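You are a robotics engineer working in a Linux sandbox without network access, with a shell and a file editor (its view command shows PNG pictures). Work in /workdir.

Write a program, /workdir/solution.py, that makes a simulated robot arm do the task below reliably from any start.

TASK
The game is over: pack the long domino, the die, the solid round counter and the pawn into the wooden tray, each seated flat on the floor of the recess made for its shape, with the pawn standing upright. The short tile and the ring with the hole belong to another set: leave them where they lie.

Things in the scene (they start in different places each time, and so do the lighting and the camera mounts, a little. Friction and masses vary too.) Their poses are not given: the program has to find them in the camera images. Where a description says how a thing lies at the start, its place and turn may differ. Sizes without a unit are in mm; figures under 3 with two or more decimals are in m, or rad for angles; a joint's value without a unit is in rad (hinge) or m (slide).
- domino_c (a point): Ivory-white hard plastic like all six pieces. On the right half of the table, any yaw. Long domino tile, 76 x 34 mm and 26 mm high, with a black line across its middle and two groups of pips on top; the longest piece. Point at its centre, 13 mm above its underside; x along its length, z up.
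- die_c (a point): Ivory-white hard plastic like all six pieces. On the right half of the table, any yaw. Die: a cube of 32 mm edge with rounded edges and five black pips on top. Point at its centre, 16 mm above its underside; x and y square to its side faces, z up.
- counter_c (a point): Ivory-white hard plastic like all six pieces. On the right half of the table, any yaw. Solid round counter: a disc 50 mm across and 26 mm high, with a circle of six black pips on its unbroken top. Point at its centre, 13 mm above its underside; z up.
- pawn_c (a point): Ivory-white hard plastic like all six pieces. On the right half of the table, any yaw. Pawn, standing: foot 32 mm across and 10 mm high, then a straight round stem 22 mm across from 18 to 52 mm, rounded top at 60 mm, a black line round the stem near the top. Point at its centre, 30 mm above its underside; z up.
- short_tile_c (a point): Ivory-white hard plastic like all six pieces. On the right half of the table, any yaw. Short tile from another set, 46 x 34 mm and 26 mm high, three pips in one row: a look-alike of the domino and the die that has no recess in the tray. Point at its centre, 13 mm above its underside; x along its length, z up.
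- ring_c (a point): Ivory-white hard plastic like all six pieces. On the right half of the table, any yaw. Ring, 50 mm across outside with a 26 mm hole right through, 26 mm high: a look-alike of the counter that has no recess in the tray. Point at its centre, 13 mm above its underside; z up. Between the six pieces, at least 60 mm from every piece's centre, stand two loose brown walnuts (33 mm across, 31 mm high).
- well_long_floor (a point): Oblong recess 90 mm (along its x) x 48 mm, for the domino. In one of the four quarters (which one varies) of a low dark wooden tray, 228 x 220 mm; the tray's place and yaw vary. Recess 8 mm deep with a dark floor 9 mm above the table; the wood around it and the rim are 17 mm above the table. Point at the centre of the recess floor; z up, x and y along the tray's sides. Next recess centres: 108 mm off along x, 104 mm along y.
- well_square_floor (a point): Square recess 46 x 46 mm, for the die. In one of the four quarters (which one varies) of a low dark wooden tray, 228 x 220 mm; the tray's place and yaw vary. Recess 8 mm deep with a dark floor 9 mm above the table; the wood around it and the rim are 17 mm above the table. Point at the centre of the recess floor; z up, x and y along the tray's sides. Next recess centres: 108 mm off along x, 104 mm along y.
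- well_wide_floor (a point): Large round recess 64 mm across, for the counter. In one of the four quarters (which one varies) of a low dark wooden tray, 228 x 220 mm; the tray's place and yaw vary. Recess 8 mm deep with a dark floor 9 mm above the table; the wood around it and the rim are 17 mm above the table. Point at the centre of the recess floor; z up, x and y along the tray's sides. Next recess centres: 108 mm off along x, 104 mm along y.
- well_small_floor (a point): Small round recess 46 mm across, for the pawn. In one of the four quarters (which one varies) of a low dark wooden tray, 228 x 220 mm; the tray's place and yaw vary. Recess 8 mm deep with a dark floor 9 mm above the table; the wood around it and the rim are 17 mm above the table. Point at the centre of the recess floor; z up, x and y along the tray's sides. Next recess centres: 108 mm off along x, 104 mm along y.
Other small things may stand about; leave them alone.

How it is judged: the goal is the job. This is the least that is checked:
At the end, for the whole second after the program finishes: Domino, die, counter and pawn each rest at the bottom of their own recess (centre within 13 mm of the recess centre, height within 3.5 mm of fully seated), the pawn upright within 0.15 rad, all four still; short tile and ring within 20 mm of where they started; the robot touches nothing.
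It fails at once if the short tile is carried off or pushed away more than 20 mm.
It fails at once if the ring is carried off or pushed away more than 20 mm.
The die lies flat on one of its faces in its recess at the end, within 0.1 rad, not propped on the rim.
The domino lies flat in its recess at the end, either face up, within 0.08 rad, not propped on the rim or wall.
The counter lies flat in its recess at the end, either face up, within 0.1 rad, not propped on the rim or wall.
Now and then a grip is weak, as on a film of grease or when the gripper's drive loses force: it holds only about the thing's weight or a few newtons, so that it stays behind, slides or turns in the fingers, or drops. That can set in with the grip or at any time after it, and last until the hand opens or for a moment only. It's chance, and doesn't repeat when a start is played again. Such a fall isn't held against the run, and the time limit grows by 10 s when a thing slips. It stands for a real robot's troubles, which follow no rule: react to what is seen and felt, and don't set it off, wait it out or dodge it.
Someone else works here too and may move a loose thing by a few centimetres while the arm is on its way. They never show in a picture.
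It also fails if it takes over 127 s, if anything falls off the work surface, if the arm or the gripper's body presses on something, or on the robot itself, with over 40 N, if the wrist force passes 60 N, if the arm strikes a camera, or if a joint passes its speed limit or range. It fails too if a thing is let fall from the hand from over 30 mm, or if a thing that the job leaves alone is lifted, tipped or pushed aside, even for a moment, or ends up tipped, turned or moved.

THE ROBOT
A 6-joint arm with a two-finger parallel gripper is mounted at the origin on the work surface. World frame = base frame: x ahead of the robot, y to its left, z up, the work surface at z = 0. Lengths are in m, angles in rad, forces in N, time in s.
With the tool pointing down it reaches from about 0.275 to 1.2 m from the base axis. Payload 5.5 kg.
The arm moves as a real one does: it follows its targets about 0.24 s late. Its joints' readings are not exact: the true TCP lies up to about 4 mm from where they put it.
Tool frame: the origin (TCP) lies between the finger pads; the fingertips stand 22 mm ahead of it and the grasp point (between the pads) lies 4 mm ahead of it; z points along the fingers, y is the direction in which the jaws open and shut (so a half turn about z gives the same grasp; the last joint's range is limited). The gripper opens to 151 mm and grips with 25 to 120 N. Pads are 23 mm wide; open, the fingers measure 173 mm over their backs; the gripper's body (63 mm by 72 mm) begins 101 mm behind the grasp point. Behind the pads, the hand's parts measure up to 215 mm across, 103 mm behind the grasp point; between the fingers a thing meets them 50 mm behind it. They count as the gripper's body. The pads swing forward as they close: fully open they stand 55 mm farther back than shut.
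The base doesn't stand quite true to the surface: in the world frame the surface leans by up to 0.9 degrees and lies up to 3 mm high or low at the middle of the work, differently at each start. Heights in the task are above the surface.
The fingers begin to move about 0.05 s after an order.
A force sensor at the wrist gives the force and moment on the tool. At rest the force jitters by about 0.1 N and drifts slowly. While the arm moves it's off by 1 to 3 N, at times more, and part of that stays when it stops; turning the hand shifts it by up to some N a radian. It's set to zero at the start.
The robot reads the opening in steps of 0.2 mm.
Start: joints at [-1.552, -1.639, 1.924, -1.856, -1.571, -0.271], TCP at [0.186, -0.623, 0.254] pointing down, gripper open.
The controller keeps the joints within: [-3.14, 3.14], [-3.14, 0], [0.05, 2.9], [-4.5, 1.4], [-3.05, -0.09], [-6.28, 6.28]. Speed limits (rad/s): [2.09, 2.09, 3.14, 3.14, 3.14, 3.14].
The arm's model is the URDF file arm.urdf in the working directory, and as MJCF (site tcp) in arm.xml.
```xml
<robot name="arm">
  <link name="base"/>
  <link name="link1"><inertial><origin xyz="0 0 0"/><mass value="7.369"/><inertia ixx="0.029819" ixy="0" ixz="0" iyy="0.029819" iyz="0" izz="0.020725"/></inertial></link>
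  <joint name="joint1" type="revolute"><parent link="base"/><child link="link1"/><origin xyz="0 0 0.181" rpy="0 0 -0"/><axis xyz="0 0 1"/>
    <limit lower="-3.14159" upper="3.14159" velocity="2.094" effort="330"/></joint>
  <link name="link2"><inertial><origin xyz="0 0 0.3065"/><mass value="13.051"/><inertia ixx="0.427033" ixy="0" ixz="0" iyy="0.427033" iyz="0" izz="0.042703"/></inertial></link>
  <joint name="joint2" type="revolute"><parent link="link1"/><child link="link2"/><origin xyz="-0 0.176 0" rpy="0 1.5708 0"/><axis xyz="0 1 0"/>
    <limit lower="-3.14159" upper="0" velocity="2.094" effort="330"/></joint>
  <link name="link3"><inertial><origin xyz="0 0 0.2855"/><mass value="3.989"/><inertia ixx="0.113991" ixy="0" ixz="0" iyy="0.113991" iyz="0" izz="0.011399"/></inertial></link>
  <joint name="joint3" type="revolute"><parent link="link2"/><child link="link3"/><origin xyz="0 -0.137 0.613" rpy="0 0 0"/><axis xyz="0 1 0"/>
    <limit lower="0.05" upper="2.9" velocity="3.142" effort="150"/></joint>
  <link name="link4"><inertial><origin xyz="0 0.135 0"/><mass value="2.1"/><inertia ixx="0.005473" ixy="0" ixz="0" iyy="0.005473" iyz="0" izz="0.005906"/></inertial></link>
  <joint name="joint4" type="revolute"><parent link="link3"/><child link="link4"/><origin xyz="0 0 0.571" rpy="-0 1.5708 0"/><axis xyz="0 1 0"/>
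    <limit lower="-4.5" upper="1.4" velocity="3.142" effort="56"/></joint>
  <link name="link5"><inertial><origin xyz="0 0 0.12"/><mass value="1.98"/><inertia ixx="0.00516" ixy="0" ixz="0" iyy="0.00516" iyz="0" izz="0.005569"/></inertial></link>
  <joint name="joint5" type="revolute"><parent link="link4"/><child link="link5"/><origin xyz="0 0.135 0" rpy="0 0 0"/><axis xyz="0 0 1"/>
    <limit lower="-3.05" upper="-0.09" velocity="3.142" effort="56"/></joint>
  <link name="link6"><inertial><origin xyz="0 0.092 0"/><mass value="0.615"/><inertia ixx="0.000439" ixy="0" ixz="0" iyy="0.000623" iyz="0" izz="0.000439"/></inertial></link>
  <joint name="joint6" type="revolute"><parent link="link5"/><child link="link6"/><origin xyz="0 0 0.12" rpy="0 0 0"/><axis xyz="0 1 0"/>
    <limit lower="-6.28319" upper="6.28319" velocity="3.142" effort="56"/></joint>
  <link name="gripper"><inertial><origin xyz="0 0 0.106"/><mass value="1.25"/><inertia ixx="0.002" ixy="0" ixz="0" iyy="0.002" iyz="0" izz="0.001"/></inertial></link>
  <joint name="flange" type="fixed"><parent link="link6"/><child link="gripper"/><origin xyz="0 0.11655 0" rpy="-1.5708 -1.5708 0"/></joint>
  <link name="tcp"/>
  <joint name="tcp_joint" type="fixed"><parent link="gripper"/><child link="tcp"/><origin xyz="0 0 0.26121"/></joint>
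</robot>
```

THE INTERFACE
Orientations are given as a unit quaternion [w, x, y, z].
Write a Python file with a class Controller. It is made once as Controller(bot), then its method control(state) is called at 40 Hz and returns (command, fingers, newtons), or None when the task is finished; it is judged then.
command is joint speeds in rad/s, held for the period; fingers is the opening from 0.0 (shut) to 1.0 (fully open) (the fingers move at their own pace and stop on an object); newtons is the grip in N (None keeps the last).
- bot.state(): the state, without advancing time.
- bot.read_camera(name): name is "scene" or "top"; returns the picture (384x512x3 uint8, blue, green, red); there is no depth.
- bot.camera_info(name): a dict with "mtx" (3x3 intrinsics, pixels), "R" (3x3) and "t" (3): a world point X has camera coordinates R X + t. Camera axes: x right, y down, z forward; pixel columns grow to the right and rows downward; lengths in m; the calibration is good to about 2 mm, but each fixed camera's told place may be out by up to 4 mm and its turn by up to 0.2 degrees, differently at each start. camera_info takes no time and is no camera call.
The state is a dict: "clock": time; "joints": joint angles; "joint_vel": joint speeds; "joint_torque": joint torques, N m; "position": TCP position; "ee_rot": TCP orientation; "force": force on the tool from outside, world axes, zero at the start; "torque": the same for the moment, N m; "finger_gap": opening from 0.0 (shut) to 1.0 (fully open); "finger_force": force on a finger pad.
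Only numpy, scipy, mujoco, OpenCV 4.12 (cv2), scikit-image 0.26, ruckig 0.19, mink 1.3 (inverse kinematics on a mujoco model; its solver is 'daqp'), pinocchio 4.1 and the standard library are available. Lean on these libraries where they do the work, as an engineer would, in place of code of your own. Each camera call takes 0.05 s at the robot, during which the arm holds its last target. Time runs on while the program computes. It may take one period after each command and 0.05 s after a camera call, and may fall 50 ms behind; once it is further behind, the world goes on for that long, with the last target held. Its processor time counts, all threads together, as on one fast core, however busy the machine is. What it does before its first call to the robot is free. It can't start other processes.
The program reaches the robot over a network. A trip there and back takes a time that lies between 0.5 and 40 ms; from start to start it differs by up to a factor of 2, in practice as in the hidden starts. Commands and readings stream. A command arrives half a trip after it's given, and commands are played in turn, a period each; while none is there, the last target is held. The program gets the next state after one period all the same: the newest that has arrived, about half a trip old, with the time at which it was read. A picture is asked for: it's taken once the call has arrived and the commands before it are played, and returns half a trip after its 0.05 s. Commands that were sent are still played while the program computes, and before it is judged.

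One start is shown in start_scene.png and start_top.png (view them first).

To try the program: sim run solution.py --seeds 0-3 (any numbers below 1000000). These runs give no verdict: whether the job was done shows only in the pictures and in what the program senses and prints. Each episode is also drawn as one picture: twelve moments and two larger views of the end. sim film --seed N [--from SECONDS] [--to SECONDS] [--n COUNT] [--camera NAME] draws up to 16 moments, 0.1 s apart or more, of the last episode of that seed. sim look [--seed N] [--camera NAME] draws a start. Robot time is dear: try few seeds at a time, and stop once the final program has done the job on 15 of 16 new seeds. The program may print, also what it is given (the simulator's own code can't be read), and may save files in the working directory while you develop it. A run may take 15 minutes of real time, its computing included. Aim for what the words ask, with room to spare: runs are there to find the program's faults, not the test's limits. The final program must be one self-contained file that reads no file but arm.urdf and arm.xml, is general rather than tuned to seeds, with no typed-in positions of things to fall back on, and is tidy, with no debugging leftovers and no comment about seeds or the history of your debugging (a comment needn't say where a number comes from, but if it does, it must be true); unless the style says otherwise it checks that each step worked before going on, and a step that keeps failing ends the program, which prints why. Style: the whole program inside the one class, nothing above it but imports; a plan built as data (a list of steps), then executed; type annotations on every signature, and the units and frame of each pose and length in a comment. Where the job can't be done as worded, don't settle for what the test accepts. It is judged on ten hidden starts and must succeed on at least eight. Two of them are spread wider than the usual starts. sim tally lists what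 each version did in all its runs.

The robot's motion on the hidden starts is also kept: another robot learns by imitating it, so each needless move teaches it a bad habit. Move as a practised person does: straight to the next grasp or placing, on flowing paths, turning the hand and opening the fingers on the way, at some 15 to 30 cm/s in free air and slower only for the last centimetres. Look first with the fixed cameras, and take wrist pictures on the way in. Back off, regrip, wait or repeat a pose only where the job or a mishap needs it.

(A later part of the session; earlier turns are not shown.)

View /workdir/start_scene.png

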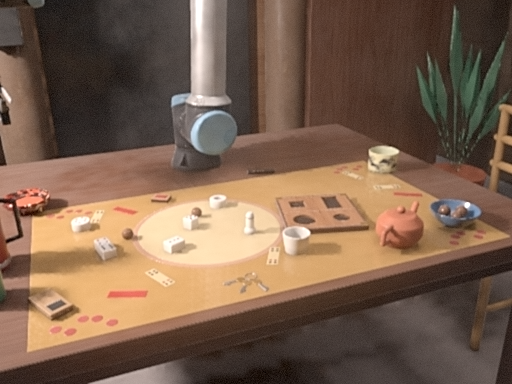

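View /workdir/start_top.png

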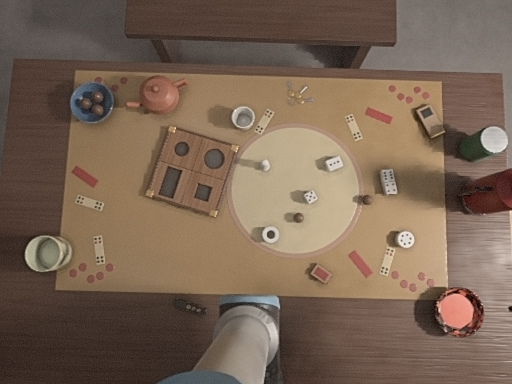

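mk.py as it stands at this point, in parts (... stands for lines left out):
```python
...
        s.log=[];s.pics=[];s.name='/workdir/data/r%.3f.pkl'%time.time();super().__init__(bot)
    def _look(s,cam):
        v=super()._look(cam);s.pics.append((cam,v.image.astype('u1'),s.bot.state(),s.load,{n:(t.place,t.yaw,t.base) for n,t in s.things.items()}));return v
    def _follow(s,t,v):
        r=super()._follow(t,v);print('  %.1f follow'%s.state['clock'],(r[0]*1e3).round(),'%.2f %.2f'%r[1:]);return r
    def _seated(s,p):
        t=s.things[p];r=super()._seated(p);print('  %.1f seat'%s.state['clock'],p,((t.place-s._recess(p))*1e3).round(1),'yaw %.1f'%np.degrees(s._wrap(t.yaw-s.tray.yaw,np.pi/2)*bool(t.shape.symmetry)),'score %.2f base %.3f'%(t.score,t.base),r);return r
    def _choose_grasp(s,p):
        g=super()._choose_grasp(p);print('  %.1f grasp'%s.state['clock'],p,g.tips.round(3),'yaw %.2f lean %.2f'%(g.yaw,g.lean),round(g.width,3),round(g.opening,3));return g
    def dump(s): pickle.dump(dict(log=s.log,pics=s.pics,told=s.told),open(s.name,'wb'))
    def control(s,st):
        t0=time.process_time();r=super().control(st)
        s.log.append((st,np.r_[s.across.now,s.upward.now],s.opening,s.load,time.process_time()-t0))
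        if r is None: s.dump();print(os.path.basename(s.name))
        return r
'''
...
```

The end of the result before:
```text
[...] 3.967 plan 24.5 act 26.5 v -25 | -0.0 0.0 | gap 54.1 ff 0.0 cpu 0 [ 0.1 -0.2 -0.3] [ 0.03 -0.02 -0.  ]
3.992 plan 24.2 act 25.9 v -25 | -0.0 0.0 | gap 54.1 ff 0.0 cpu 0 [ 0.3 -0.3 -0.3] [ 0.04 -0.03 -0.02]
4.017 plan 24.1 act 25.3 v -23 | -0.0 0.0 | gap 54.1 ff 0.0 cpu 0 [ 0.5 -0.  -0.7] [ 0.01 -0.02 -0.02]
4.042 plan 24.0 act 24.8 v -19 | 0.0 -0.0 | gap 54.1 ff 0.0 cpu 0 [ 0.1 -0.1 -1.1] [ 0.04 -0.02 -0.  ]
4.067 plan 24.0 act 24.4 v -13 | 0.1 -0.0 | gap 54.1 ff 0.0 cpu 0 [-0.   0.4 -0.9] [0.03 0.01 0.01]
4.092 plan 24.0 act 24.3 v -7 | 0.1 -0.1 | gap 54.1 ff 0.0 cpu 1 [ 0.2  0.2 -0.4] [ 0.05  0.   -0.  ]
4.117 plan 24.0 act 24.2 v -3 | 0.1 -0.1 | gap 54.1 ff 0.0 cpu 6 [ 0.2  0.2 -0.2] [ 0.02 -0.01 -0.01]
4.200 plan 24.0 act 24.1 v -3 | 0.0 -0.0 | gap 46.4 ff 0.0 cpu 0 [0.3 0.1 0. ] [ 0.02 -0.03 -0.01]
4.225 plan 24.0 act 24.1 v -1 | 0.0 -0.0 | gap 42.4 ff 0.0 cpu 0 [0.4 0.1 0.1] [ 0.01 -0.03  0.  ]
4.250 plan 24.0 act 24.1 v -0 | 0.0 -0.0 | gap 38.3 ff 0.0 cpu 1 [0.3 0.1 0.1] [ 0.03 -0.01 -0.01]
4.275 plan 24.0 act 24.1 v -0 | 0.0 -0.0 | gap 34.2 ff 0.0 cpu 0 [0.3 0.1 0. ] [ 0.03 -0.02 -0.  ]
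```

```bash
cd /workdir; cat > v8.py <<'E'
from t1 import *
ims=[]
for f in sorted(glob.glob('data/r*.pkl'))[-int(sys.argv[1]):]:
    E=pickle.load(open(f,'rb'));P=E['pics']
    d={'top':[P[0][1],[p for p in P if p[0]=='top'][-1][1]],'scene':[P[1][1]],'state':P[0][2],'top_info':E['told']['top'],'scene_info':E['told']['scene']}
    b=Bot(d);c=Controller(b);top,sc=c._look('top'),c._look('scene');c._calibrate(top,sc);c._find_tray(top);b.k=1;t2=c._look('top')
    ims.append(np.vstack([crop(c,c.tray,top,5,84),crop(c,c.tray,t2,5,84)]))
cv2.imwrite('pics/a.png',np.clip(np.hstack(ims)*1.3,0,255))
E
python v8.py 5
```

View /workdir/pics/a.png

```text
[ WARN:0@1.010] global loadsave.cpp:1063 imwrite_ Unsupported depth image for selected encoder is fallbacked to CV_8U.
```

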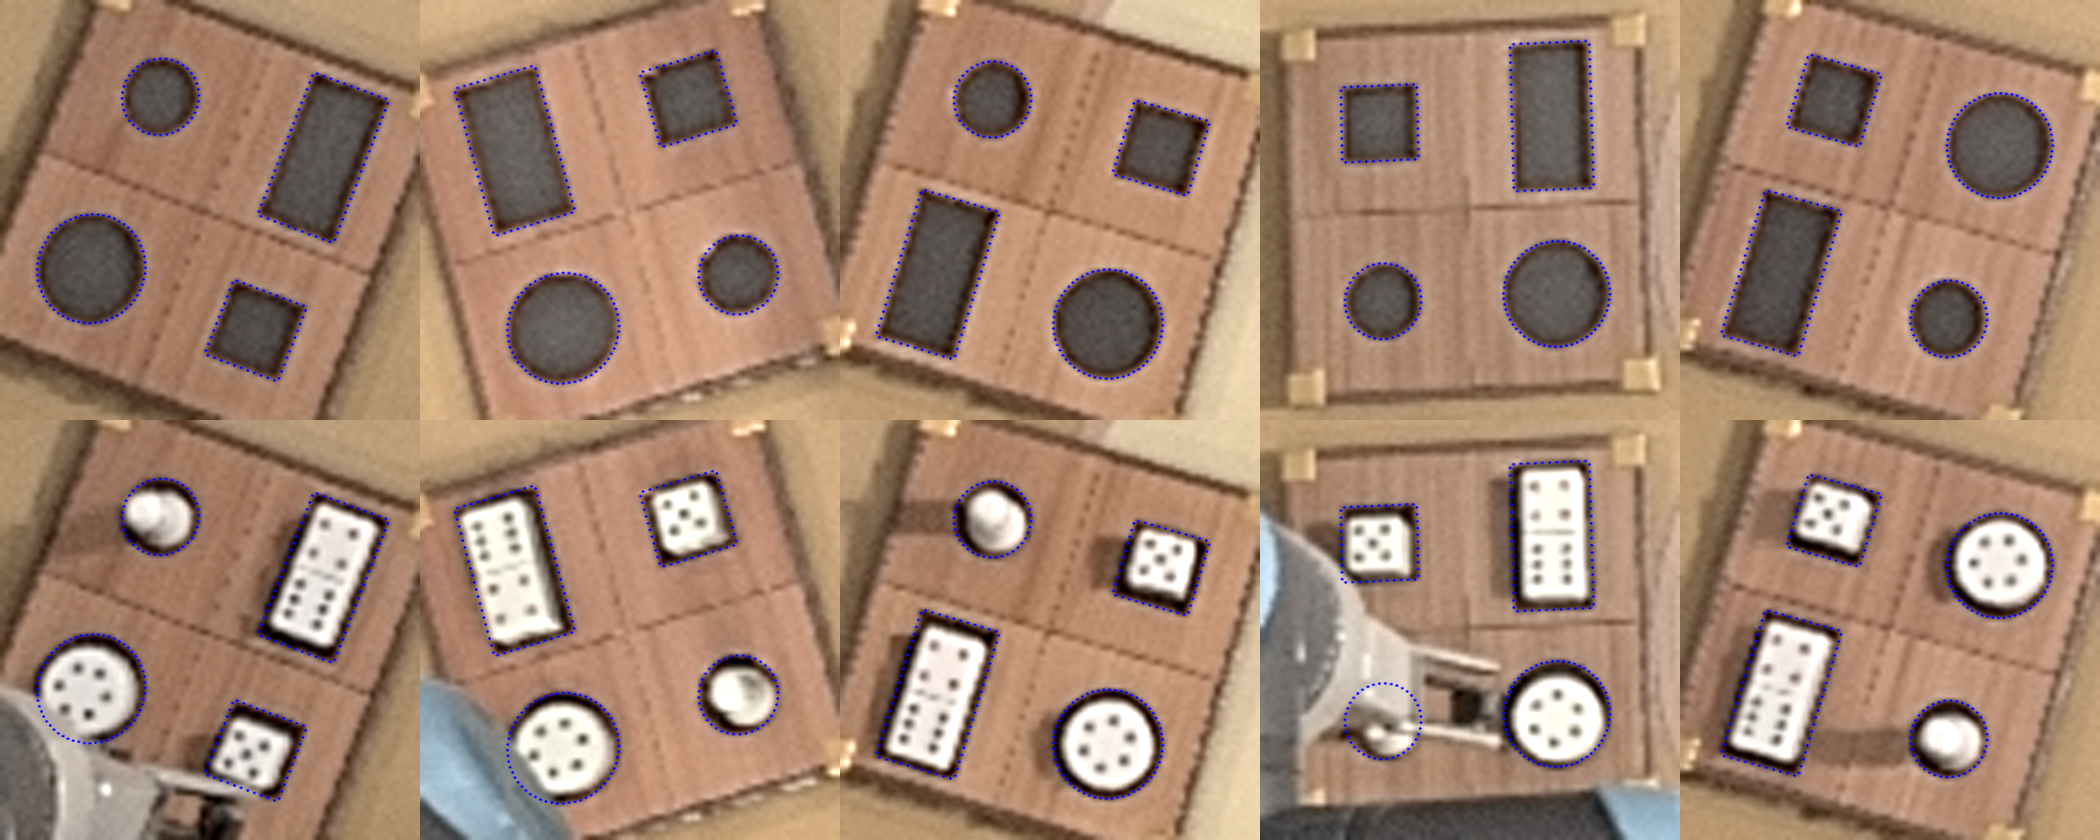

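```bash
cd /workdir; python - <<'E'
s=open('solution.py').read()
def between(a,b,new):
    global s
    i=s.index(a);j=s.index(b,i);s=s[:i]+new+s[j:]
def rep(a,b):
    global s
    assert s.count(a)==1,(a,s.count(a));s=s.replace(a,b)

rep('''        score: float = 0.0  # how well the pictures agree, 0 to 1
''','''        score: float = 0.0  # how well the pictures agree, 0 to 1
        portrait: Controller.Portrait | None = None

    @dataclass
    class Portrait:
        """How a thing looked to the scene camera when it was last surveyed."""

        place: np.ndarray  # (x, y) where it then was
        corner: tuple[int, int]  # pixel (column, row) at which the patch begins
        edges: np.ndarray
        mask: np.ndarray
''')
rep('''    GRIP = 30.0
''','''    WRIST = 0.400  # from the shut fingertips back to the wrist's centre, tool z
    SENSOR = 0.400  # from the shut fingertips back to the point the moments are about, tool z
    GRIP = 30.0
''')
rep("0.025, 0.016  #","0.025, 0.014  #")
rep('''        """The rims of the recesses, as laid out in self.layout."""''','''        """The dark outlines of the recesses, laid out as in self.layout.

        They lie between rim and floor: the near wall hides some floor and the far wall is light.
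        """''')
rep("self._contour(size, self.RIM) + np.r_","self._contour(size, (self.FLOOR + self.RIM) / 2) + np.r_")

between("    def _find_tray(","    def _white_blobs(",'''    def _trays_at(self, four: np.ndarray, top: View) -> Iterator[tuple[Thing, dict[str, np.ndarray]]]:
        """Fitted trays and their layouts, if four places, sorted by size of patch, can be recesses."""
        spokes = four - four.mean(0)
        if np.abs(np.hypot(*spokes.T) - np.hypot(*self.PITCH) / 2).max() > 0.008:
            return
        by_size = sorted(self.RECESSES, key=lambda piece: (self.RECESSES[piece][0], len(self.RECESSES[piece])))
        angle = np.angle(-((spokes @ [1, 1j]) ** 4).sum()) / 4  # the spokes are the tray's diagonals
        for yaw, order in itertools.product((angle, angle + np.pi / 2), (by_size, by_size[1::-1] + by_size[2:])):
            layout = dict(zip(order, np.sign(spokes @ self._turn(yaw)[:2, :2]) * self.PITCH / 2))
            yield self._refine(self.Thing(self._tray_shape(layout), four.mean(0), yaw), [top]), layout

    def _find_tray(self, top: View) -> None:
        """Find four dark patches that lie like the recesses, and fit the tray to them."""
        red = top.image[..., 2]
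        around = cv2.morphologyEx(cv2.medianBlur(red, 3), cv2.MORPH_CLOSE, np.ones((27, 27), np.uint8))
        inside = self._area_mask("top", red.shape) > 0
        for darkness in (0.6, 0.7, 0.5, 0.8):
            dark = cv2.morphologyEx(np.uint8(inside & (red < darkness * around)), cv2.MORPH_OPEN,
                                    np.ones((5, 5), np.uint8))
            places = [self._places(blob, self.RIM).mean(0) for blob in sorted(self._blobs(dark, 110, 750), key=len)]
            fits = [fit for four in itertools.combinations(places, 4) for fit in self._trays_at(np.array(four), top)]
            tray, layout = max(fits, key=lambda fit: fit[0].score, default=(None, {}))
            if tray is not None and tray.score > 0.65:
                self.tray, self.layout = self._refine(tray, [top]), layout
                return
        raise self.Mishap("the tray is not in sight")

''')
rep("def _tray_shape(self)","def _tray_shape(self, layout: dict[str, np.ndarray])")
rep("laid out as in self.layout.","given their centres (x, y) in the tray frame.")
rep("np.r_[self.layout[piece], 0.0]","np.r_[layout[piece], 0.0]")
rep("def _area_mask(self, matrix: np.ndarray,","def _area_mask(self, camera: str,")
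rep("self._project(matrix, corners)","self._project(self.cameras[camera], corners)")
s=s.replace('_area_mask(self.cameras["top"]','_area_mask("top"').replace('_area_mask(self.cameras["scene"]','_area_mask("scene"')
between("    def _search(","    @staticmethod\n    def _blobs",'''    def _search(self, thing: Thing, views: Sequence[View], radius: float) -> Thing:
        """The best pose of any yaw within a radius of a thing's place."""
        turns = np.arange(0.0, thing.shape.symmetry, 0.0105 / max(thing.shape.size[:2]))
        return self._refine(self._best(thing, views, self._grid(radius, 0.0025), turns), views)

''')
between("    def _fit_blob(","    # -------------------------------------------------------------- motion",'''    def _fit_blob(self, name: str, blob: np.ndarray, views: Sequence[View]) -> Thing:
        """The best explanation of a white patch as the named piece; views are top and scene."""
        best = self.Thing(self.shapes[name][0], np.zeros(2))
        for shape in self.shapes[name] if name in self.fallen else self.shapes[name][:1]:
            places = self._places(np.vstack([blob, blob[0] + (1, 0)]), 0.75 * shape.size[2])
            cover = len(blob) * ((places[-1] - places[0]) ** 2).sum() / (shape.size[0] * shape.size[1])
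            if not (0.05 if name == "pawn" else 0.35) < cover < 2.6:
                continue
            for base in self._bases(places.mean(0)):
                place = self._places(blob, base + 0.75 * shape.size[2]).mean(0)
                fit = self._search(self.Thing(shape, place, 0.0, base), views, 0.02 if shape.toppled else 0.012)
                if name in ("counter", "ring") and (self._hollowness(fit, views[0]) > 0.3) != (name == "ring"):
                    fit.score /= 3
                best = max(best, fit, key=lambda thing: thing.score)
        return best

    def _find_pieces(self, top: View, scene: View) -> dict[str, Thing]:
        """Share out the white patches in sight among the pieces that are neither packed nor hidden."""
        joints = self.state["joints"]
        names = [name for name in (*self.ORDER, "tile", "ring") if name not in self.packed
                 and not (name in self.things and self._hidden(self.things[name].place, 0.0, joints))]
        mask = self._white_mask(top)
        for name in self.things.keys() - names:
            mask[self._silhouette(self.things[name], "top", mask.shape) > 0] = 0
        fits = [[self._fit_blob(name, blob, [top, scene]) for name in names] for blob in self._blobs(mask, 8, 700)
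                if not self._hidden(self._places(blob, 0.02).mean(0), 0.0, joints)]
        scores = np.array([[fit.score for fit in row] for row in fits]).reshape(len(fits), len(names))
        return {names[j]: fits[i][j] for i, j in zip(*linear_sum_assignment(scores, maximize=True))
                if scores[i, j] > 0.24}

    def _find_walnuts(self, top: View, scene: View) -> dict[str, Thing]:
        """The dark brown balls on the table."""
        _, green, red = cv2.split(cv2.GaussianBlur(top.image, (3, 3), 0.7))
        brown = (red < 0.75 * cv2.medianBlur(red.astype(np.uint8), 31)) & (green < 0.8 * red)
        places = [self._places(blob, 0.016).mean(0)
                  for blob in self._blobs(brown & (self._area_mask("top", red.shape) > 0), 25, 260)]
        nuts = [self._search(self.Thing(self.shapes["walnut"][0], place), [top, scene], 0.012)
                for place in places if self._bases(place) == (0.0,)]
        return {f"walnut {count}": nut for count, nut in enumerate(nuts) if nut.score > 0.35}

    def _find_clutter(self, top: View) -> np.ndarray:
        """Places (n, 2) of everything brown or red; some of it is mere print, some stands up."""
        _, green, red = cv2.split(cv2.GaussianBlur(top.image, (3, 3), 0.7))
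        pixels = np.argwhere((green < 0.72 * red) & (self._area_mask("top", red.shape) > 0))
        return self._places(pixels[::2, ::-1], 0.01)

    def _silhouette(self, thing: Thing, camera: str, shape: Sequence[int]) -> np.ndarray:
        """The pixels of a picture that a thing covers, and those next to them."""
        hull = cv2.convexHull(np.round(self._outline(thing, camera)[0]).astype(np.int32))
        mask = cv2.fillConvexPoly(np.zeros(shape[:2], np.uint8), hull, 1)
        return cv2.dilate(mask, np.ones((3, 3), np.uint8))

    def _portray(self, thing: Thing, scene: View) -> None:
        """Keep a thing's look in the scene picture, if possible without what overlaps it."""
        mask = self._silhouette(thing, "scene", scene.image.shape)
        for other in self.things.values():
            rest = mask & ~self._silhouette(other, "scene", mask.shape)
            mask = rest if rest.sum() > 0.5 * mask.sum() else mask
        x, y, w, h = cv2.boundingRect(mask)
        if w and h:
            thing.portrait = self.Portrait(thing.place, (x, y), scene.edges[y:y + h, x:x + w], mask[y:y + h, x:x + w])

    def _follow(self, thing: Thing, scene: View) -> bool:
        """Look for a thing's portrait and update its place if it was moved; False if it is not seen."""
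        if thing.portrait is None:
            return True
        (x, y), (h, w), reach = thing.portrait.corner, thing.portrait.mask.shape, 28  # pixels
        columns, rows = np.arange(x - reach, x + w + reach), np.arange(y - reach, y + h + reach)
        window = scene.edges.take(rows, 0, mode="clip").take(columns, 1, mode="clip")
        likeness = cv2.matchTemplate(window, thing.portrait.edges, cv2.TM_CCORR_NORMED, mask=thing.portrait.mask)

        def likeness_at(places: np.ndarray) -> np.ndarray:
            middles = self._point(np.vstack([thing.portrait.place, places]), thing.base + thing.shape.size[2] / 2)
            pixels = self._project(self.cameras["scene"], middles)
            where = np.float32(pixels[1:] - pixels[0] + reach)
            return np.nan_to_num(cv2.remap(likeness, where[None], None, cv2.INTER_CUBIC)[0])

        staying = likeness_at(thing.place)[0]
        if staying > 0.88:
            return True
        places = thing.place + self._grid(0.07, 0.0015)[:, :2]
        scores = likeness_at(places)
        for other in self.things.values():
            if other is not thing:
                scores[np.hypot(*(places - other.place).T) < 0.028] = 0.0
        if scores.max() > max(0.68, staying + 0.12):
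            thing.place = places[scores.argmax()]
            return True
        return bool(staying > max(0.55, scores.max() - 0.12))

    def _watch(self, piece: str = "") -> None:
        """Bring the loose things' places up to date; the named piece must be seen."""
        scene = self._look("scene")
        for name, thing in self.things.items():
            if not self._follow(thing, scene) and name == piece:
                raise self.Mishap(f"the {piece} is no longer where it was")

    def _sag(self, piece: str, yaw: float, hang: float) -> float:
        """How much lower than it was gripped the piece in the hand is seen to hang."""
        scene = self._look("scene")
        self.state = self.bot.state()
        tips = self._tips
        held = self.Thing(self.shapes[piece][0], tips[:2], yaw, tips[2] - hang - self._point(tips[:2], 0.0)[2])
        sight = tips - self._eye("scene")
        sideways = np.array([-sight[1], sight[0], 0.0]) / np.hypot(*sight[:2])
        shifts = np.array([across * sideways - (0, 0, down) for across in np.arange(-0.012, 0.013, 0.002)
                           for down in np.arange(-0.006, held.shape.size[2] - hang, 0.002)])
        return float(-shifts[self._agreement(held, [scene], shifts).argmax(), 2])

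''')
between("    def _white_blobs(","    def _hollowness",'''    def _white_mask(self, top: View) -> np.ndarray:
        """The pixels of the top picture that are white rather than the table's yellow."""
        blue, green, red = cv2.split(cv2.GaussianBlur(top.image, (3, 3), 0.7))
        paleness = np.clip(blue / (np.maximum(red, green) + 1), 0, 1)
        around = cv2.medianBlur(np.uint8(paleness * 255), 41) / 255  # glare makes the table pale too
        inside = self._area_mask("top", red.shape) > 0
        white = inside & (paleness > np.maximum(0.83, around + 0.035)) & (blue > 0.6 * np.median(red[inside]))
        return cv2.morphologyEx(np.uint8(white), cv2.MORPH_CLOSE, np.ones((3, 3), np.uint8))

''')

between("    def _release(","    # ------------------------------------------------------------ interface",'''    def _release(self) -> Iterator[None]:
        """Open the jaws just enough to let go, and meanwhile glance at the loose things."""
        free = self._gap + 0.010
        self.load, self.opening = None, self._gap + 0.020
        yield
        self._watch()
        yield from self._until(lambda: self._gap > free, "opening the jaws")

    # ------------------------------------------------------------ decisions

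    def _nearest_yaw(self, yaw: float, period: float) -> float:
        """The hand yaw, equal to one given up to whole periods, that is the shortest turn away."""
        now = self.across.now[2]
        yaw = now + self._wrap(yaw - now, period)
        wound = yaw - self.rest_yaw
        return yaw - np.sign(wound) * period if abs(wound) > 3.6 else yaw

    def _obstacles(self, piece: str) -> np.ndarray:
        """World points (n, 3) on the edges of every known thing but one piece."""
        return np.vstack([np.linspace(*thing.shape.ends.swapaxes(0, 1), 2 if len(thing.shape.ends) > 12 else 9)
                          .reshape(-1, 3) @ self._turn(thing.yaw).T + self._point(thing.place, thing.base)
                          for name, thing in self.things.items() if name != piece])

    def _risk(self, grasp: Grasp, points: np.ndarray) -> float:
        """Near 1 or more if the open hand in a pose touches any world point, near 0 if well clear."""
        x, y, ahead = ((points - grasp.tips) @ self._tool_turn(grasp.yaw, grasp.lean)).T
        links = ahead < -0.036  # behind the fingertips the hand is bulkier
        outside = np.c_[np.abs(x) - self.PAD[0] / 2 - 0.014 * links,
                        np.abs(y) - grasp.opening / 2 - self.PAD[1] - 0.026 * links, ahead - 0.006]
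        room = np.linalg.norm(np.maximum(outside, 0), axis=1) + np.minimum(outside.max(1), 0)
        return float(np.exp(-room.min(initial=1.0) / 0.003))

    def _wrist_is_free(self, grasp: Grasp) -> bool:
        """Whether, going to a pose, the wrist keeps off the base, in reach and over the work area."""
        x, y, yaw, lean = np.linspace(self.across.now, [*grasp.tips[:2], grasp.yaw, grasp.lean], 12).T
        wrist = np.c_[x, y] + self.WRIST * np.sin(lean)[:, None] * np.c_[np.cos(yaw), np.sin(yaw)]
        reach, side = np.hypot(*wrist.T), np.abs(wrist[:, 1])
        return bool(((reach > 0.36) & (reach < 1.0) & (side < 0.5) | (np.abs(lean) < 0.1)).all())

    def _ways_to_grip(self, piece: str) -> list[tuple[Grasp, float]]:
        """Poses in which the jaws can take a piece, each with a cost for being second best."""
        thing = self.things[piece]
        length, width, tall = thing.shape.size
        width = 0.022 if piece == "pawn" else width
        square = self._nearest_yaw(thing.yaw, np.pi)
        if thing.shape.toppled:  # leaning toward its top, the hand can swing it upright
            height = 0.013 if piece == "pawn" else tall / 2
            toward = np.sign(np.cos(square - thing.yaw))
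            sides = (toward,) if piece == "pawn" else (1, -1)
            ways = [(square, side * np.pi / 4, width, 0.0) for side in sides] + [(square, 0.0, width, 0.3)]
        elif thing.shape.symmetry:
            height = self.GRIP_HEIGHT[piece]
            ways = [(square, 0.0, width, 0.0),
                    (self._nearest_yaw(thing.yaw + np.pi / 2, np.pi), 0.0, length, 0.06 * (length > 1.5 * width))]
        else:
            height = self.GRIP_HEIGHT[piece]
            ways = [(self._nearest_yaw(self.across.now[2] + turn, np.pi), 0.0, width, 0.0)
                    for turn in np.radians(np.arange(-80, 90, 10))]
        ground = 0.0 if self._bases(thing.place) == (0.0,) else self.RIM
        grasps = []
        for (yaw, lean, across, cost), margin in itertools.product(ways, (0.016, 0.013, 0.010, 0.008)):
            low = 0.007 if thing.shape.toppled and not lean else height
            low = max(thing.base + low, ground + 0.005 + abs(np.sin(lean)) * self.PAD[0] / 2)
            tips = self._point(thing.place, low) + self._swing(across) * self._tool_turn(yaw, lean)[:, 2]
            grasps.append((self.Grasp(tips, yaw, lean, across, across + 2 * margin), cost + np.exp(-margin / 0.003)))
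        return [(grasp, cost) for grasp, cost in grasps if not grasp.lean or self._wrist_is_free(grasp)]

    def _choose_grasp(self, piece: str) -> Grasp:
        """The grasp that best keeps the fingers off the piece's neighbours, with little turning."""
        place = self.things[piece].place
        solid, doubtful = (points[np.hypot(*(points[:, :2] - place).T) < 0.16]
                           for points in (self._obstacles(piece), self._point(self.clutter, 0.015)))

        def cost(way: tuple[Controller.Grasp, float]) -> float:
            grasp, extra = way
            return (extra + self._risk(grasp, solid) + min(0.15, 2 * self._risk(grasp, doubtful))
                    + 0.01 * abs(grasp.yaw - self.across.now[2]))

        return min(self._ways_to_grip(piece), key=cost)[0]

    def _choose_stand(self, piece: str, lean: float, hang: float) -> Grasp:
        """A pose, at a given lean and tip height, that sets the held piece down on free table."""
        here = self.across.now
        points = np.vstack([self._obstacles(piece), self._point(self.clutter, 0.02)])
        head = self.things[piece].yaw - here[2]  # of its top, from the hand's yaw
        choices = []
        for spot in self._spots(0.46, 0.05):
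            room = np.hypot(*(points[:, :2] - spot).T).min()
            if room < 0.045:
                continue
            outward = np.arctan2(spot[1], spot[0]) - head
            near = points[np.hypot(*(points[:, :2] - spot).T) < 0.16]
            for yaw in np.arange(12) * np.pi / 6 + here[2] if lean else (outward,):
                stand = replace(self.grasp, tips=self._point(spot, hang), lean=lean,
                                yaw=self._nearest_yaw(yaw, 2 * np.pi))
                if self._wrist_is_free(stand):
                    choices.append((self._risk(stand, near) + np.exp((0.045 - room) / 0.02)
                                    + 0.3 * np.linalg.norm(spot - here[:2]) + 0.03 * abs(stand.yaw - here[2]), stand))
        return min(choices, key=lambda choice: choice[0], default=(0.0, self.grasp))[1]

    def _spots(self, nearest: float, step: float) -> np.ndarray:
        """Places (n, 2) in the middle of the work area, at least some way from the base."""
        spots = np.stack(np.meshgrid(np.arange(0.30, 0.66, step), np.arange(-0.42, 0.44, step)), -1).reshape(-1, 2)
        return spots[np.hypot(*spots.T) > nearest]

    def _seated(self, piece: str) -> bool:
        """Whether a piece was last seen the right way up in its recess."""
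        thing = self.things[piece]
        offset = (thing.place - self._recess(piece)) @ self._turn(self.tray.yaw)[:2, :2]
        askew = self._wrap(thing.yaw - self.tray.yaw, thing.shape.symmetry) if thing.shape.symmetry else 0.0
        apart = np.abs(offset).max() if thing.shape.symmetry else np.linalg.norm(offset)
        return bool(not thing.shape.toppled and apart < self.PLAY + 0.002
                    and abs(askew) * thing.shape.size[0] < 2 * self.PLAY)

    def _check_tray(self, top: View) -> None:
        """Follow the tray, see that the pieces put into it are seated, and learn from their offsets."""
        joints = self.state["joints"]
        if not self._hidden(self.tray.place, 0.04, joints) and self._refine(self.tray, [top]).score < 0.35:
            tray = self._best(self.tray, [top], self._grid(0.06, 0.003), np.linspace(-0.3, 0.3, 17))
            if tray.score > 0.4:
                self.tray = self._refine(self._refine(tray, [top]), [top])
        for piece, aim in list(self.unchecked.items()):
            if self._hidden(self._recess(piece), 0.045, joints):
                continue
            del self.unchecked[piece]
            guess = self.Thing(self.shapes[piece][0], self._recess(piece), self.tray.yaw, self.FLOOR)
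            fit = self._best(guess, [top], self._grid(0.015, 0.002), np.linspace(-0.3, 0.3, 7))
            self.things[piece] = fit = self._refine(fit, [top])
            if fit.score < 0.45 or not self._seated(piece):
                self._redo(piece, f"the {piece} is not seated in its recess", len(self.plan) - 1)
            elif aim is not None:
                self.drifts.append(fit.place - aim)

    # ---------------------------------------------------------------- steps

    def _uncover(self, places: Sequence[np.ndarray], radius: float) -> Iterator[None]:
        """Take the hand to the nearest spot from which the arm leaves round patches in sight."""
        here, yaw = self.across.now[:2], self.across.now[2]
        hang = 0.03
        self.upward.aim([self._point(here, self.CARRY + hang)[2]], [self.SPEED])
        spots = sorted([here, *self._spots(0.36, 0.06)], key=lambda spot: np.linalg.norm(spot - here))
        for count, spot in enumerate(spots, 1):
            joints = self._joints_for(self._point(spot, self.CARRY + hang), yaw, 0.0, 4)
            if not any(self._hidden(place, radius, joints) for place in places):
                break
            if count % 10 == 0:
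                yield
        else:
            spot, hang = self.rest[:2], self.rest[2] - self.CARRY
        yield from self._travel(spot, yaw, hang=hang)
        yield from self._wait(0.4)

    def _survey(self, _: str) -> Iterator[None]:
        """Find the table, the tray and everything on the table."""
        yield
        top, scene = self._look("top"), self._look("scene")
        self._calibrate(top, scene)
        self._find_tray(top)
        pieces = self._find_pieces(top, scene)
        if missing := [piece for piece in self.ORDER if piece not in pieces]:
            raise self.Mishap(f"could not find the {' or the '.join(missing)}")
        self.things = pieces | self._find_walnuts(top, scene)
        self.clutter = self._find_clutter(top)
        for thing in self.things.values():
            self._portray(thing, scene)

    def _find(self, piece: str) -> Iterator[None]:
        """Move the arm clear of a piece, see how it lies, and plan for it accordingly."""
        for radius in (0.10 if piece in self.fallen else 0.06, np.inf):
            yield from self._uncover([self.things[piece].place], radius)
            top, scene = self._look("top"), self._look("scene")
            self._check_tray(top)
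            found = self._find_pieces(top, scene)
            self.things.update(found)
            for thing in found.values():
                self._portray(thing, scene)
            if piece in found:
                rest = ("stand", "find") if found[piece].shape.toppled else ("place",)
                self.plan[:0] = [self.Step(action, piece) for action in ("pick", *rest)]
                return
        raise self.Mishap(f"could not find the {piece}")

    def _pick(self, piece: str) -> Iterator[None]:
        """Go to a piece, making sure on the way in that it is still there, and grip it."""
        thing = self.things[piece]
        grasp = self._choose_grasp(piece)
        yield from self._travel(grasp.tips[:2], grasp.yaw, grasp.lean, 0.012, grasp.opening)
        before = [other.place for other in self.things.values()]
        self._watch(piece)
        if any(other.place is not place for other, place in zip(self.things.values(), before)):
            grasp = self._choose_grasp(piece)
            yield from self._travel(grasp.tips[:2], grasp.yaw, grasp.lean, 0.012, grasp.opening)
        if (yield from self._lower(grasp.tips[2] + 0.014, grasp.tips[2], self.GRASP_SPEED)) is not None:
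            if self.touch_z > grasp.tips[2] + 0.004:
                raise self.Mishap(f"the fingers met something on the way down to the {piece}")
            self.upward.aim([self.touch_z + self._swing(grasp.opening) - self._swing(grasp.width) + 0.002], [0.05])
            yield from self._wait(0.3)
        thing.portrait = None
        yield from self._close()
        if not -0.007 < self._gap - grasp.width < 0.004:
            self.fallen.add(piece)
            yield from self._release()
            raise self.Mishap(f"the jaws did not close on the {piece} as they should")
        self.grasp, self.load = replace(grasp, tips=self._tips, width=self._gap), piece

    def _feel_for_floor(self, place: np.ndarray, floor_z: float, hang: float, sag: float,
                        doubt: float) -> Generator[None, None, bool]:
        """Lower the load until the tips are at about floor_z, sidestepping off the rim if it lands there.

        doubt is the uncertainty of floor_z; returns whether the load was felt to reach the floor.
        """
        depth = self.RIM - self.FLOOR
        slow_z, landings = floor_z + depth + 0.005 + doubt + sag, []
        for _ in range(3):
            wrench = yield from self._lower(slow_z, floor_z - 0.007 - doubt, self.SEAT_SPEED)
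            if wrench is None or self.touch_z < floor_z + 0.0035 + doubt:
                if wrench is not None and not doubt:
                    self.rises.append(self.touch_z - floor_z + self._learnt(self.rises))
                return True
            if self.touch_z > floor_z + depth + 0.003 + doubt and not landings:
                return False  # higher than the rim: the load has shifted in the jaws
            landings.append((self.touch_z, place))
            # The moment, less the share of the sideways force, says where under the load the rim is.
            force, moment = wrench[:3], wrench[3:]
            spot = np.array([-moment[1], moment[0]]) - (self.SENSOR + hang) * force[:2]
            place = place - self.PLAY * spot / np.linalg.norm(spot)
            if len(landings) == 3:
                place = landings[0][1]
            slow_z = max(self.touch_z + 0.003, floor_z + depth + 0.003)
            self.upward.aim([slow_z], [self.SPEED])
            yield from self._wait(0.1)
            self._aim_across(place, *self.across.now[2:])
            yield from self._until(lambda: self.across.time_left + self.upward.time_left < 0.05, "sidestepping")
        yield from self._lower(slow_z, floor_z - 0.007, self.SEAT_SPEED)
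        return False

    @staticmethod
    def _learnt(errors: list[Any]) -> Any:
        """A cautious estimate of the next error from those so far."""
        return sum(errors) / (len(errors) + 0.4)

    def _place(self, piece: str) -> Iterator[None]:
        """Carry the piece in the hand to its recess, feel for the floor and let go."""
        thing, grasp = self.things[piece], self.grasp
        yaw = grasp.yaw
        if thing.shape.symmetry:  # the pads have turned the piece square to the jaws
            endwise = grasp.width > 1.5 * thing.shape.size[1]
            yaw = self._nearest_yaw(self.tray.yaw + endwise * np.pi / 2, thing.shape.symmetry)
        hang = grasp.tips[2] - self._point(thing.place, thing.base)[2]
        place = self._recess(piece) - self._learnt(self.drifts)
        floor_z = self._point(place, self.FLOOR + hang)[2] + self._learnt(self.rises)
        yield from self._travel(place, yaw, hang=hang)
        sag = self._sag(piece, self.tray.yaw, hang)
        doubt = 0.0 if self._bases(thing.place) == (0.0,) else self.RIM - self.FLOOR
        felt = yield from self._feel_for_floor(place, floor_z, hang, sag if sag > 0.008 else 0.0, doubt)
        self.things[piece] = self.Thing(thing.shape, self._recess(piece), self.tray.yaw, self.FLOOR)
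        yield from self._release()
        if not felt:
            self.fallen.add(piece)
            raise self.Mishap(f"the {piece} did not go down to the floor of its recess")
        self.packed.add(piece)
        self.unchecked[piece] = self.across.now[:2]

    def _stand(self, piece: str) -> Iterator[None]:
        """Swing a toppled piece upright on free table or, if gripped from above, lay it there handily."""
        thing, grasp = self.things[piece], self.grasp
        if grasp.lean:
            lean = grasp.lean - np.sign(grasp.lean) * (np.pi / 2 + self.PAWN_DROOP * (piece == "pawn"))
            hang = thing.shape.size[0] / 2
        else:
            lean, hang = 0.0, grasp.tips[2] - self._point(thing.place, thing.base)[2]
        stand = self._choose_stand(piece, lean, hang)
        yield from self._travel(stand.tips[:2], stand.yaw, stand.lean, 0.04)
        yield from self._lower(stand.tips[2] + 0.018, stand.tips[2] - 0.015, self.SEAT_SPEED)
        thing.place = stand.tips[:2]
        yield from self._release()

    def _inspect(self, _: str) -> Iterator[None]:
        """Draw the hand back from the tray and check the pieces not yet seen in their recesses."""
        yield from self._uncover([self._recess(piece) for piece in self.unchecked], 0.055)
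        self._check_tray(self._look("top"))
        if self.unchecked:
            raise self.Mishap(f"could not see the {' or the '.join(self.unchecked)} in the tray")

    def _redo(self, piece: str, reason: str, position: int) -> None:
        """Report a setback and put a fresh start on the piece into the plan at a position."""
        print(f"{self.state['clock']:.1f} s: {reason}")
        self.tries[piece] += 1
        if piece in self.packed:
            self.packed.remove(piece)
            self.fallen.add(piece)
        self.plan = [step for step in self.plan if step.piece != piece]
        if self.Step("inspect") not in self.plan:
            self.plan.append(self.Step("inspect"))
        self.plan.insert(min(position, len(self.plan) - 1), self.Step("find", piece))

    def _check_load(self) -> None:
        """Notice when the jaws have closed on nothing because the piece has left them."""
        if self.load and self._gap < self.grasp.width - 0.007:
            piece, self.load = self.load, None
            self.fallen.add(piece)
            self.things[piece].place = self._tips[:2]
            self._aim_across(self.across.now[:2], self.across.now[2], self.across.now[3])
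            if self._bases(self._tips[:2]) != (0.0,):  # it may have struck the packed pieces
                self.unchecked.update(dict.fromkeys(self.packed))
            raise self.Mishap(f"the {piece} slipped out of the jaws")

    def _execute(self) -> Iterator[None]:
        """Work through the plan, putting in steps to make good whatever goes wrong."""
        actions = {"survey": self._survey, "find": self._find, "pick": self._pick, "place": self._place,
                   "stand": self._stand, "inspect": self._inspect}
        while self.plan:
            step = self.plan.pop(0)
            try:
                for _ in actions[step.action](step.piece):
                    yield
                    self._check_load()
            except self.Mishap as mishap:
                if step.piece:
                    self._redo(step.piece, str(mishap), 0)
                else:
                    print(f"{self.state['clock']:.1f} s: {mishap}")
                    self.tries[step.action] += 1
                    self.plan.insert(0, step)
            for name, count in self.tries.items():
                if count >= self.MAX_TRIES:
                    print(f"Giving up: {count} tries at the {name} have failed.")
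                    return
        print("All four pieces are seated in the tray.")

''')
rep('''        self.opening = 0.0
        gaps''','''        self.opening = 0.0
        yield
        if self.unchecked:
            self._check_tray(self._look("top"))
        gaps''')
rep('"""Shut the jaws until they grip or meet, giving way if the swinging tips press down."""','''"""Shut the jaws until they grip or meet, giving way if the swinging tips press down.

        The arm stands still for this, so it is also the moment to look at the tray.
        """''')
between("        self.walnuts: list","        tool_x =",'''        self.clutter = np.zeros((0, 2))  # places of brown or red things, flat or not
        self.packed: set[str] = set()
        self.fallen: set[str] = set()  # pieces that may no longer be the right way up
        self.unchecked: dict[str, np.ndarray | None] = {}  # packed but not yet seen: where the hand let go
        self.drifts: list[np.ndarray] = []  # (x, y) from where the hand let go to where the piece was seen
        self.rises: list[float] = []  # z at which a recess's floor was felt, less the z worked out for it
        self.tries: Counter[str] = Counter()

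''')
rep("self.rest_place, self.rest_yaw = self._tips[:2], np","self.rest, self.rest_yaw = self._tips, np")
rep("[*self.rest_place,","[*self.rest[:2],")
open('solution.py','w').write(s)

m=open('mk.py').read()
i=m.index("    def _follow");j=m.index("    def _seated")
m=m[:i]+'''    def _follow(s,t,v):
        p=t.place;r=super()._follow(t,v)
        if p is not t.place or not r: print('  %.1f follow'%s.state['clock'],[n for n in s.things if s.things[n] is t],((t.place-p)*1e3).round(),r)
        return r
    def _sag(s,*a):
        r=super()._sag(*a);print('  %.1f sag %.0f'%(s.state['clock'],r*1e3));return r
    def _lower(s,a,b,c):
        w=yield from super()._lower(a,b,c)
        if w is not None: print('  %.1f touch'%s.state['clock'],s.load,'%.1f'%((s.touch_z-b-.007)*1e3),w.round(2),s.across.now[:2].round(4))
        return w
'''+m[j:]
open('mk.py','w').write(m)
E
cat > t3.py <<'E'
from t1 import *
rows=[]
for k,d in enumerate(D):
    c=Controller(Bot(d));t0=time.process_time();list(c._survey(''));t1=time.process_time()
    g=[c._choose_grasp(p) for p in c.ORDER];t2=time.process_time()
    print(k,'%.2f %.3f'%(t1-t0,(t2-t1)/4),'tray %.2f'%c.tray.score,len(c.things),[(t.place.round(2),round(t.score,2)) for n,t in c.things.items() if 'wal' in n],[round((x.opening-x.width)*500) for x in g],round(g[3].width,3))
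    im=np.mean(d['top'],0).astype('u1');im=cv2.resize(im,None,fx=2,fy=2,interpolation=cv2.INTER_CUBIC)
    for u in c._project(c.cameras['top'],c._point(c.clutter,.01)): im[int(u[1]*2)%768,int(u[0]*2)%1024]=(0,255,0)
    for n,t in c.things.items():
        for u in c._outline(t,'top')[0]: im[int(u[1]*2+1),int(u[0]*2+1)]=(255,0,0)
    for x in g:
        for sg in(1,-1):
            P=np.array([[a*.0115,sg*(x.opening/2+b*.011),0] for a,b in((1,0),(1,1),(-1,1),(-1,0))])@c._turn(x.yaw).T+x.tips
            cv2.polylines(im,[(c._project(c.cameras['top'],P)*2+1).astype('i4')],True,(0,0,255))
    rows.append(im[230:610,490:900])
cv2.imwrite('pics/a.png',np.vstack([np.hstack(rows[i*5:i*5+5]) for i in range(4)]))
E
OMP_NUM_THREADS=1 python t3.py
```

View /workdir/pics/a.png

```text
0 0.37 0.005 tray 0.83 8 [(array([ 0.5 , -0.13]), 0.72), (array([ 0.43, -0.29]), 0.59)] [16, 16, 16, 16] 0.034
1 0.31 0.006 tray 0.81 8 [(array([ 0.53, -0.24]), 0.78), (array([ 0.52, -0.11]), 0.78)] [16, 16, 16, 16] 0.034
2 0.39 0.005 tray 0.86 8 [(array([ 0.52, -0.3 ]), 0.65), (array([ 0.48, -0.11]), 0.75)] [16, 16, 16, 16] 0.034
3 0.33 0.005 tray 0.82 8 [(array([ 0.56, -0.34]), 0.65), (array([ 0.55, -0.17]), 0.72)] [16, 16, 16, 16] 0.034
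4 0.37 0.006 tray 0.84 8 [(array([ 0.59, -0.1 ]), 0.68), (array([ 0.56, -0.33]), 0.59)] [16, 16, 16, 16] 0.034
5 0.37 0.004 tray 0.83 8 [(array([ 0.59, -0.26]), 0.72), (array([ 0.47, -0.31]), 0.55)] [16, 16, 16, 16] 0.034
6 0.39 0.005 tray 0.83 7 [(array([ 0.49, -0.31]), 0.66)] [16, 16, 16, 16] 0.034
7 0.36 0.005 tray 0.83 8 [(array([ 0.55, -0.13]), 0.77), (array([ 0.53, -0.28]), 0.63)] [16, 16, 16, 13] 0.034
8 0.37 0.006 tray 0.83 8 [(array([ 0.58, -0.1 ]), 0.7), (array([ 0.58, -0.44]), 0.57)] [16, 16, 16, 16] 0.034
9 0.38 0.005 tray 0.82 8 [(array([ 0.54, -0.16]), 0.61), (array([ 0.5 , -0.34]), 0.59)] [16, 16, 16, 16] 0.034
10 0.37 0.006 tray 0.82 8 [(array([ 0.51, -0.31]), 0.65), (array([ 0.49, -0.19]), 0.73)] [16, 16, 16, 16] 0.034
11 0.36 0.006 tray 0.84 8 [(array([ 0.62, -0.42]), 0.56), (array([ 0.58, -0.12]), 0.7)] [16, 16, 16, 16] 0.034
12 0.37 0.006 tray 0.83 8 [(array([ 0.56, -0.28]), 0.68), (array([ 0.41, -0.18]), 0.65)] [16, 16, 16, 16] 0.034
13 0.34 0.004 tray 0.82 6 [] [16, 16, 16, 16] 0.034
14 0.33 0.004 tray 0.81 6 [] [16, 16, 16, 16] 0.034
15 0.43 0.005 tray 0.84 8 [(array([ 0.57, -0.19]), 0.74), (array([ 0.49, -0.34]), 0.62)] [16, 16, 16, 16] 0.034
16 0.39 0.006 tray 0.83 8 [(array([ 0.55, -0.12]), 0.78), (array([ 0.5 , -0.25]), 0.67)] [16, 16, 16, 16] 0.034
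17 0.38 0.004 tray 0.80 6 [] [16, 16, 16, 16] 0.034
18 0.38 0.004 tray 0.83 9 [(array([ 0.83, -0.49]), 0.5), (array([ 0.54, -0.32]), 0.6), (array([ 0.51, -0.19]), 0.75)] [16, 16, 16, 16] 0.034
19 0.36 0.005 tray 0.83 8 [(array([ 0.56, -0.22]), 0.7), (array([ 0.56, -0.3 ]), 0.74)] [16, 16, 16, 16] 0.034
20 0.34 0.004 tray 0.83 6 [] [16, 16, 16, 16] 0.034
21 0.36 0.006 tray 0.82 8 [(array([ 0.57, -0.1 ]), 0.74), (array([ 0.54, -0.27]), 0.72)] [16, 16, 16, 16] 0.034
22 0.44 0.006 tray 0.84 8 [(array([ 0.54, -0.16]), 0.72), (array([ 0.46, -0.31]), 0.4)] [16, 16, 16, 13] 0.034
23 0.38 0.005 tray 0.84 8 [(array([ 0.57, -0.27]), 0.75), (array([ 0.52, -0.2 ]), 0.74)] [16, 16, 16, 13] 0.034
```

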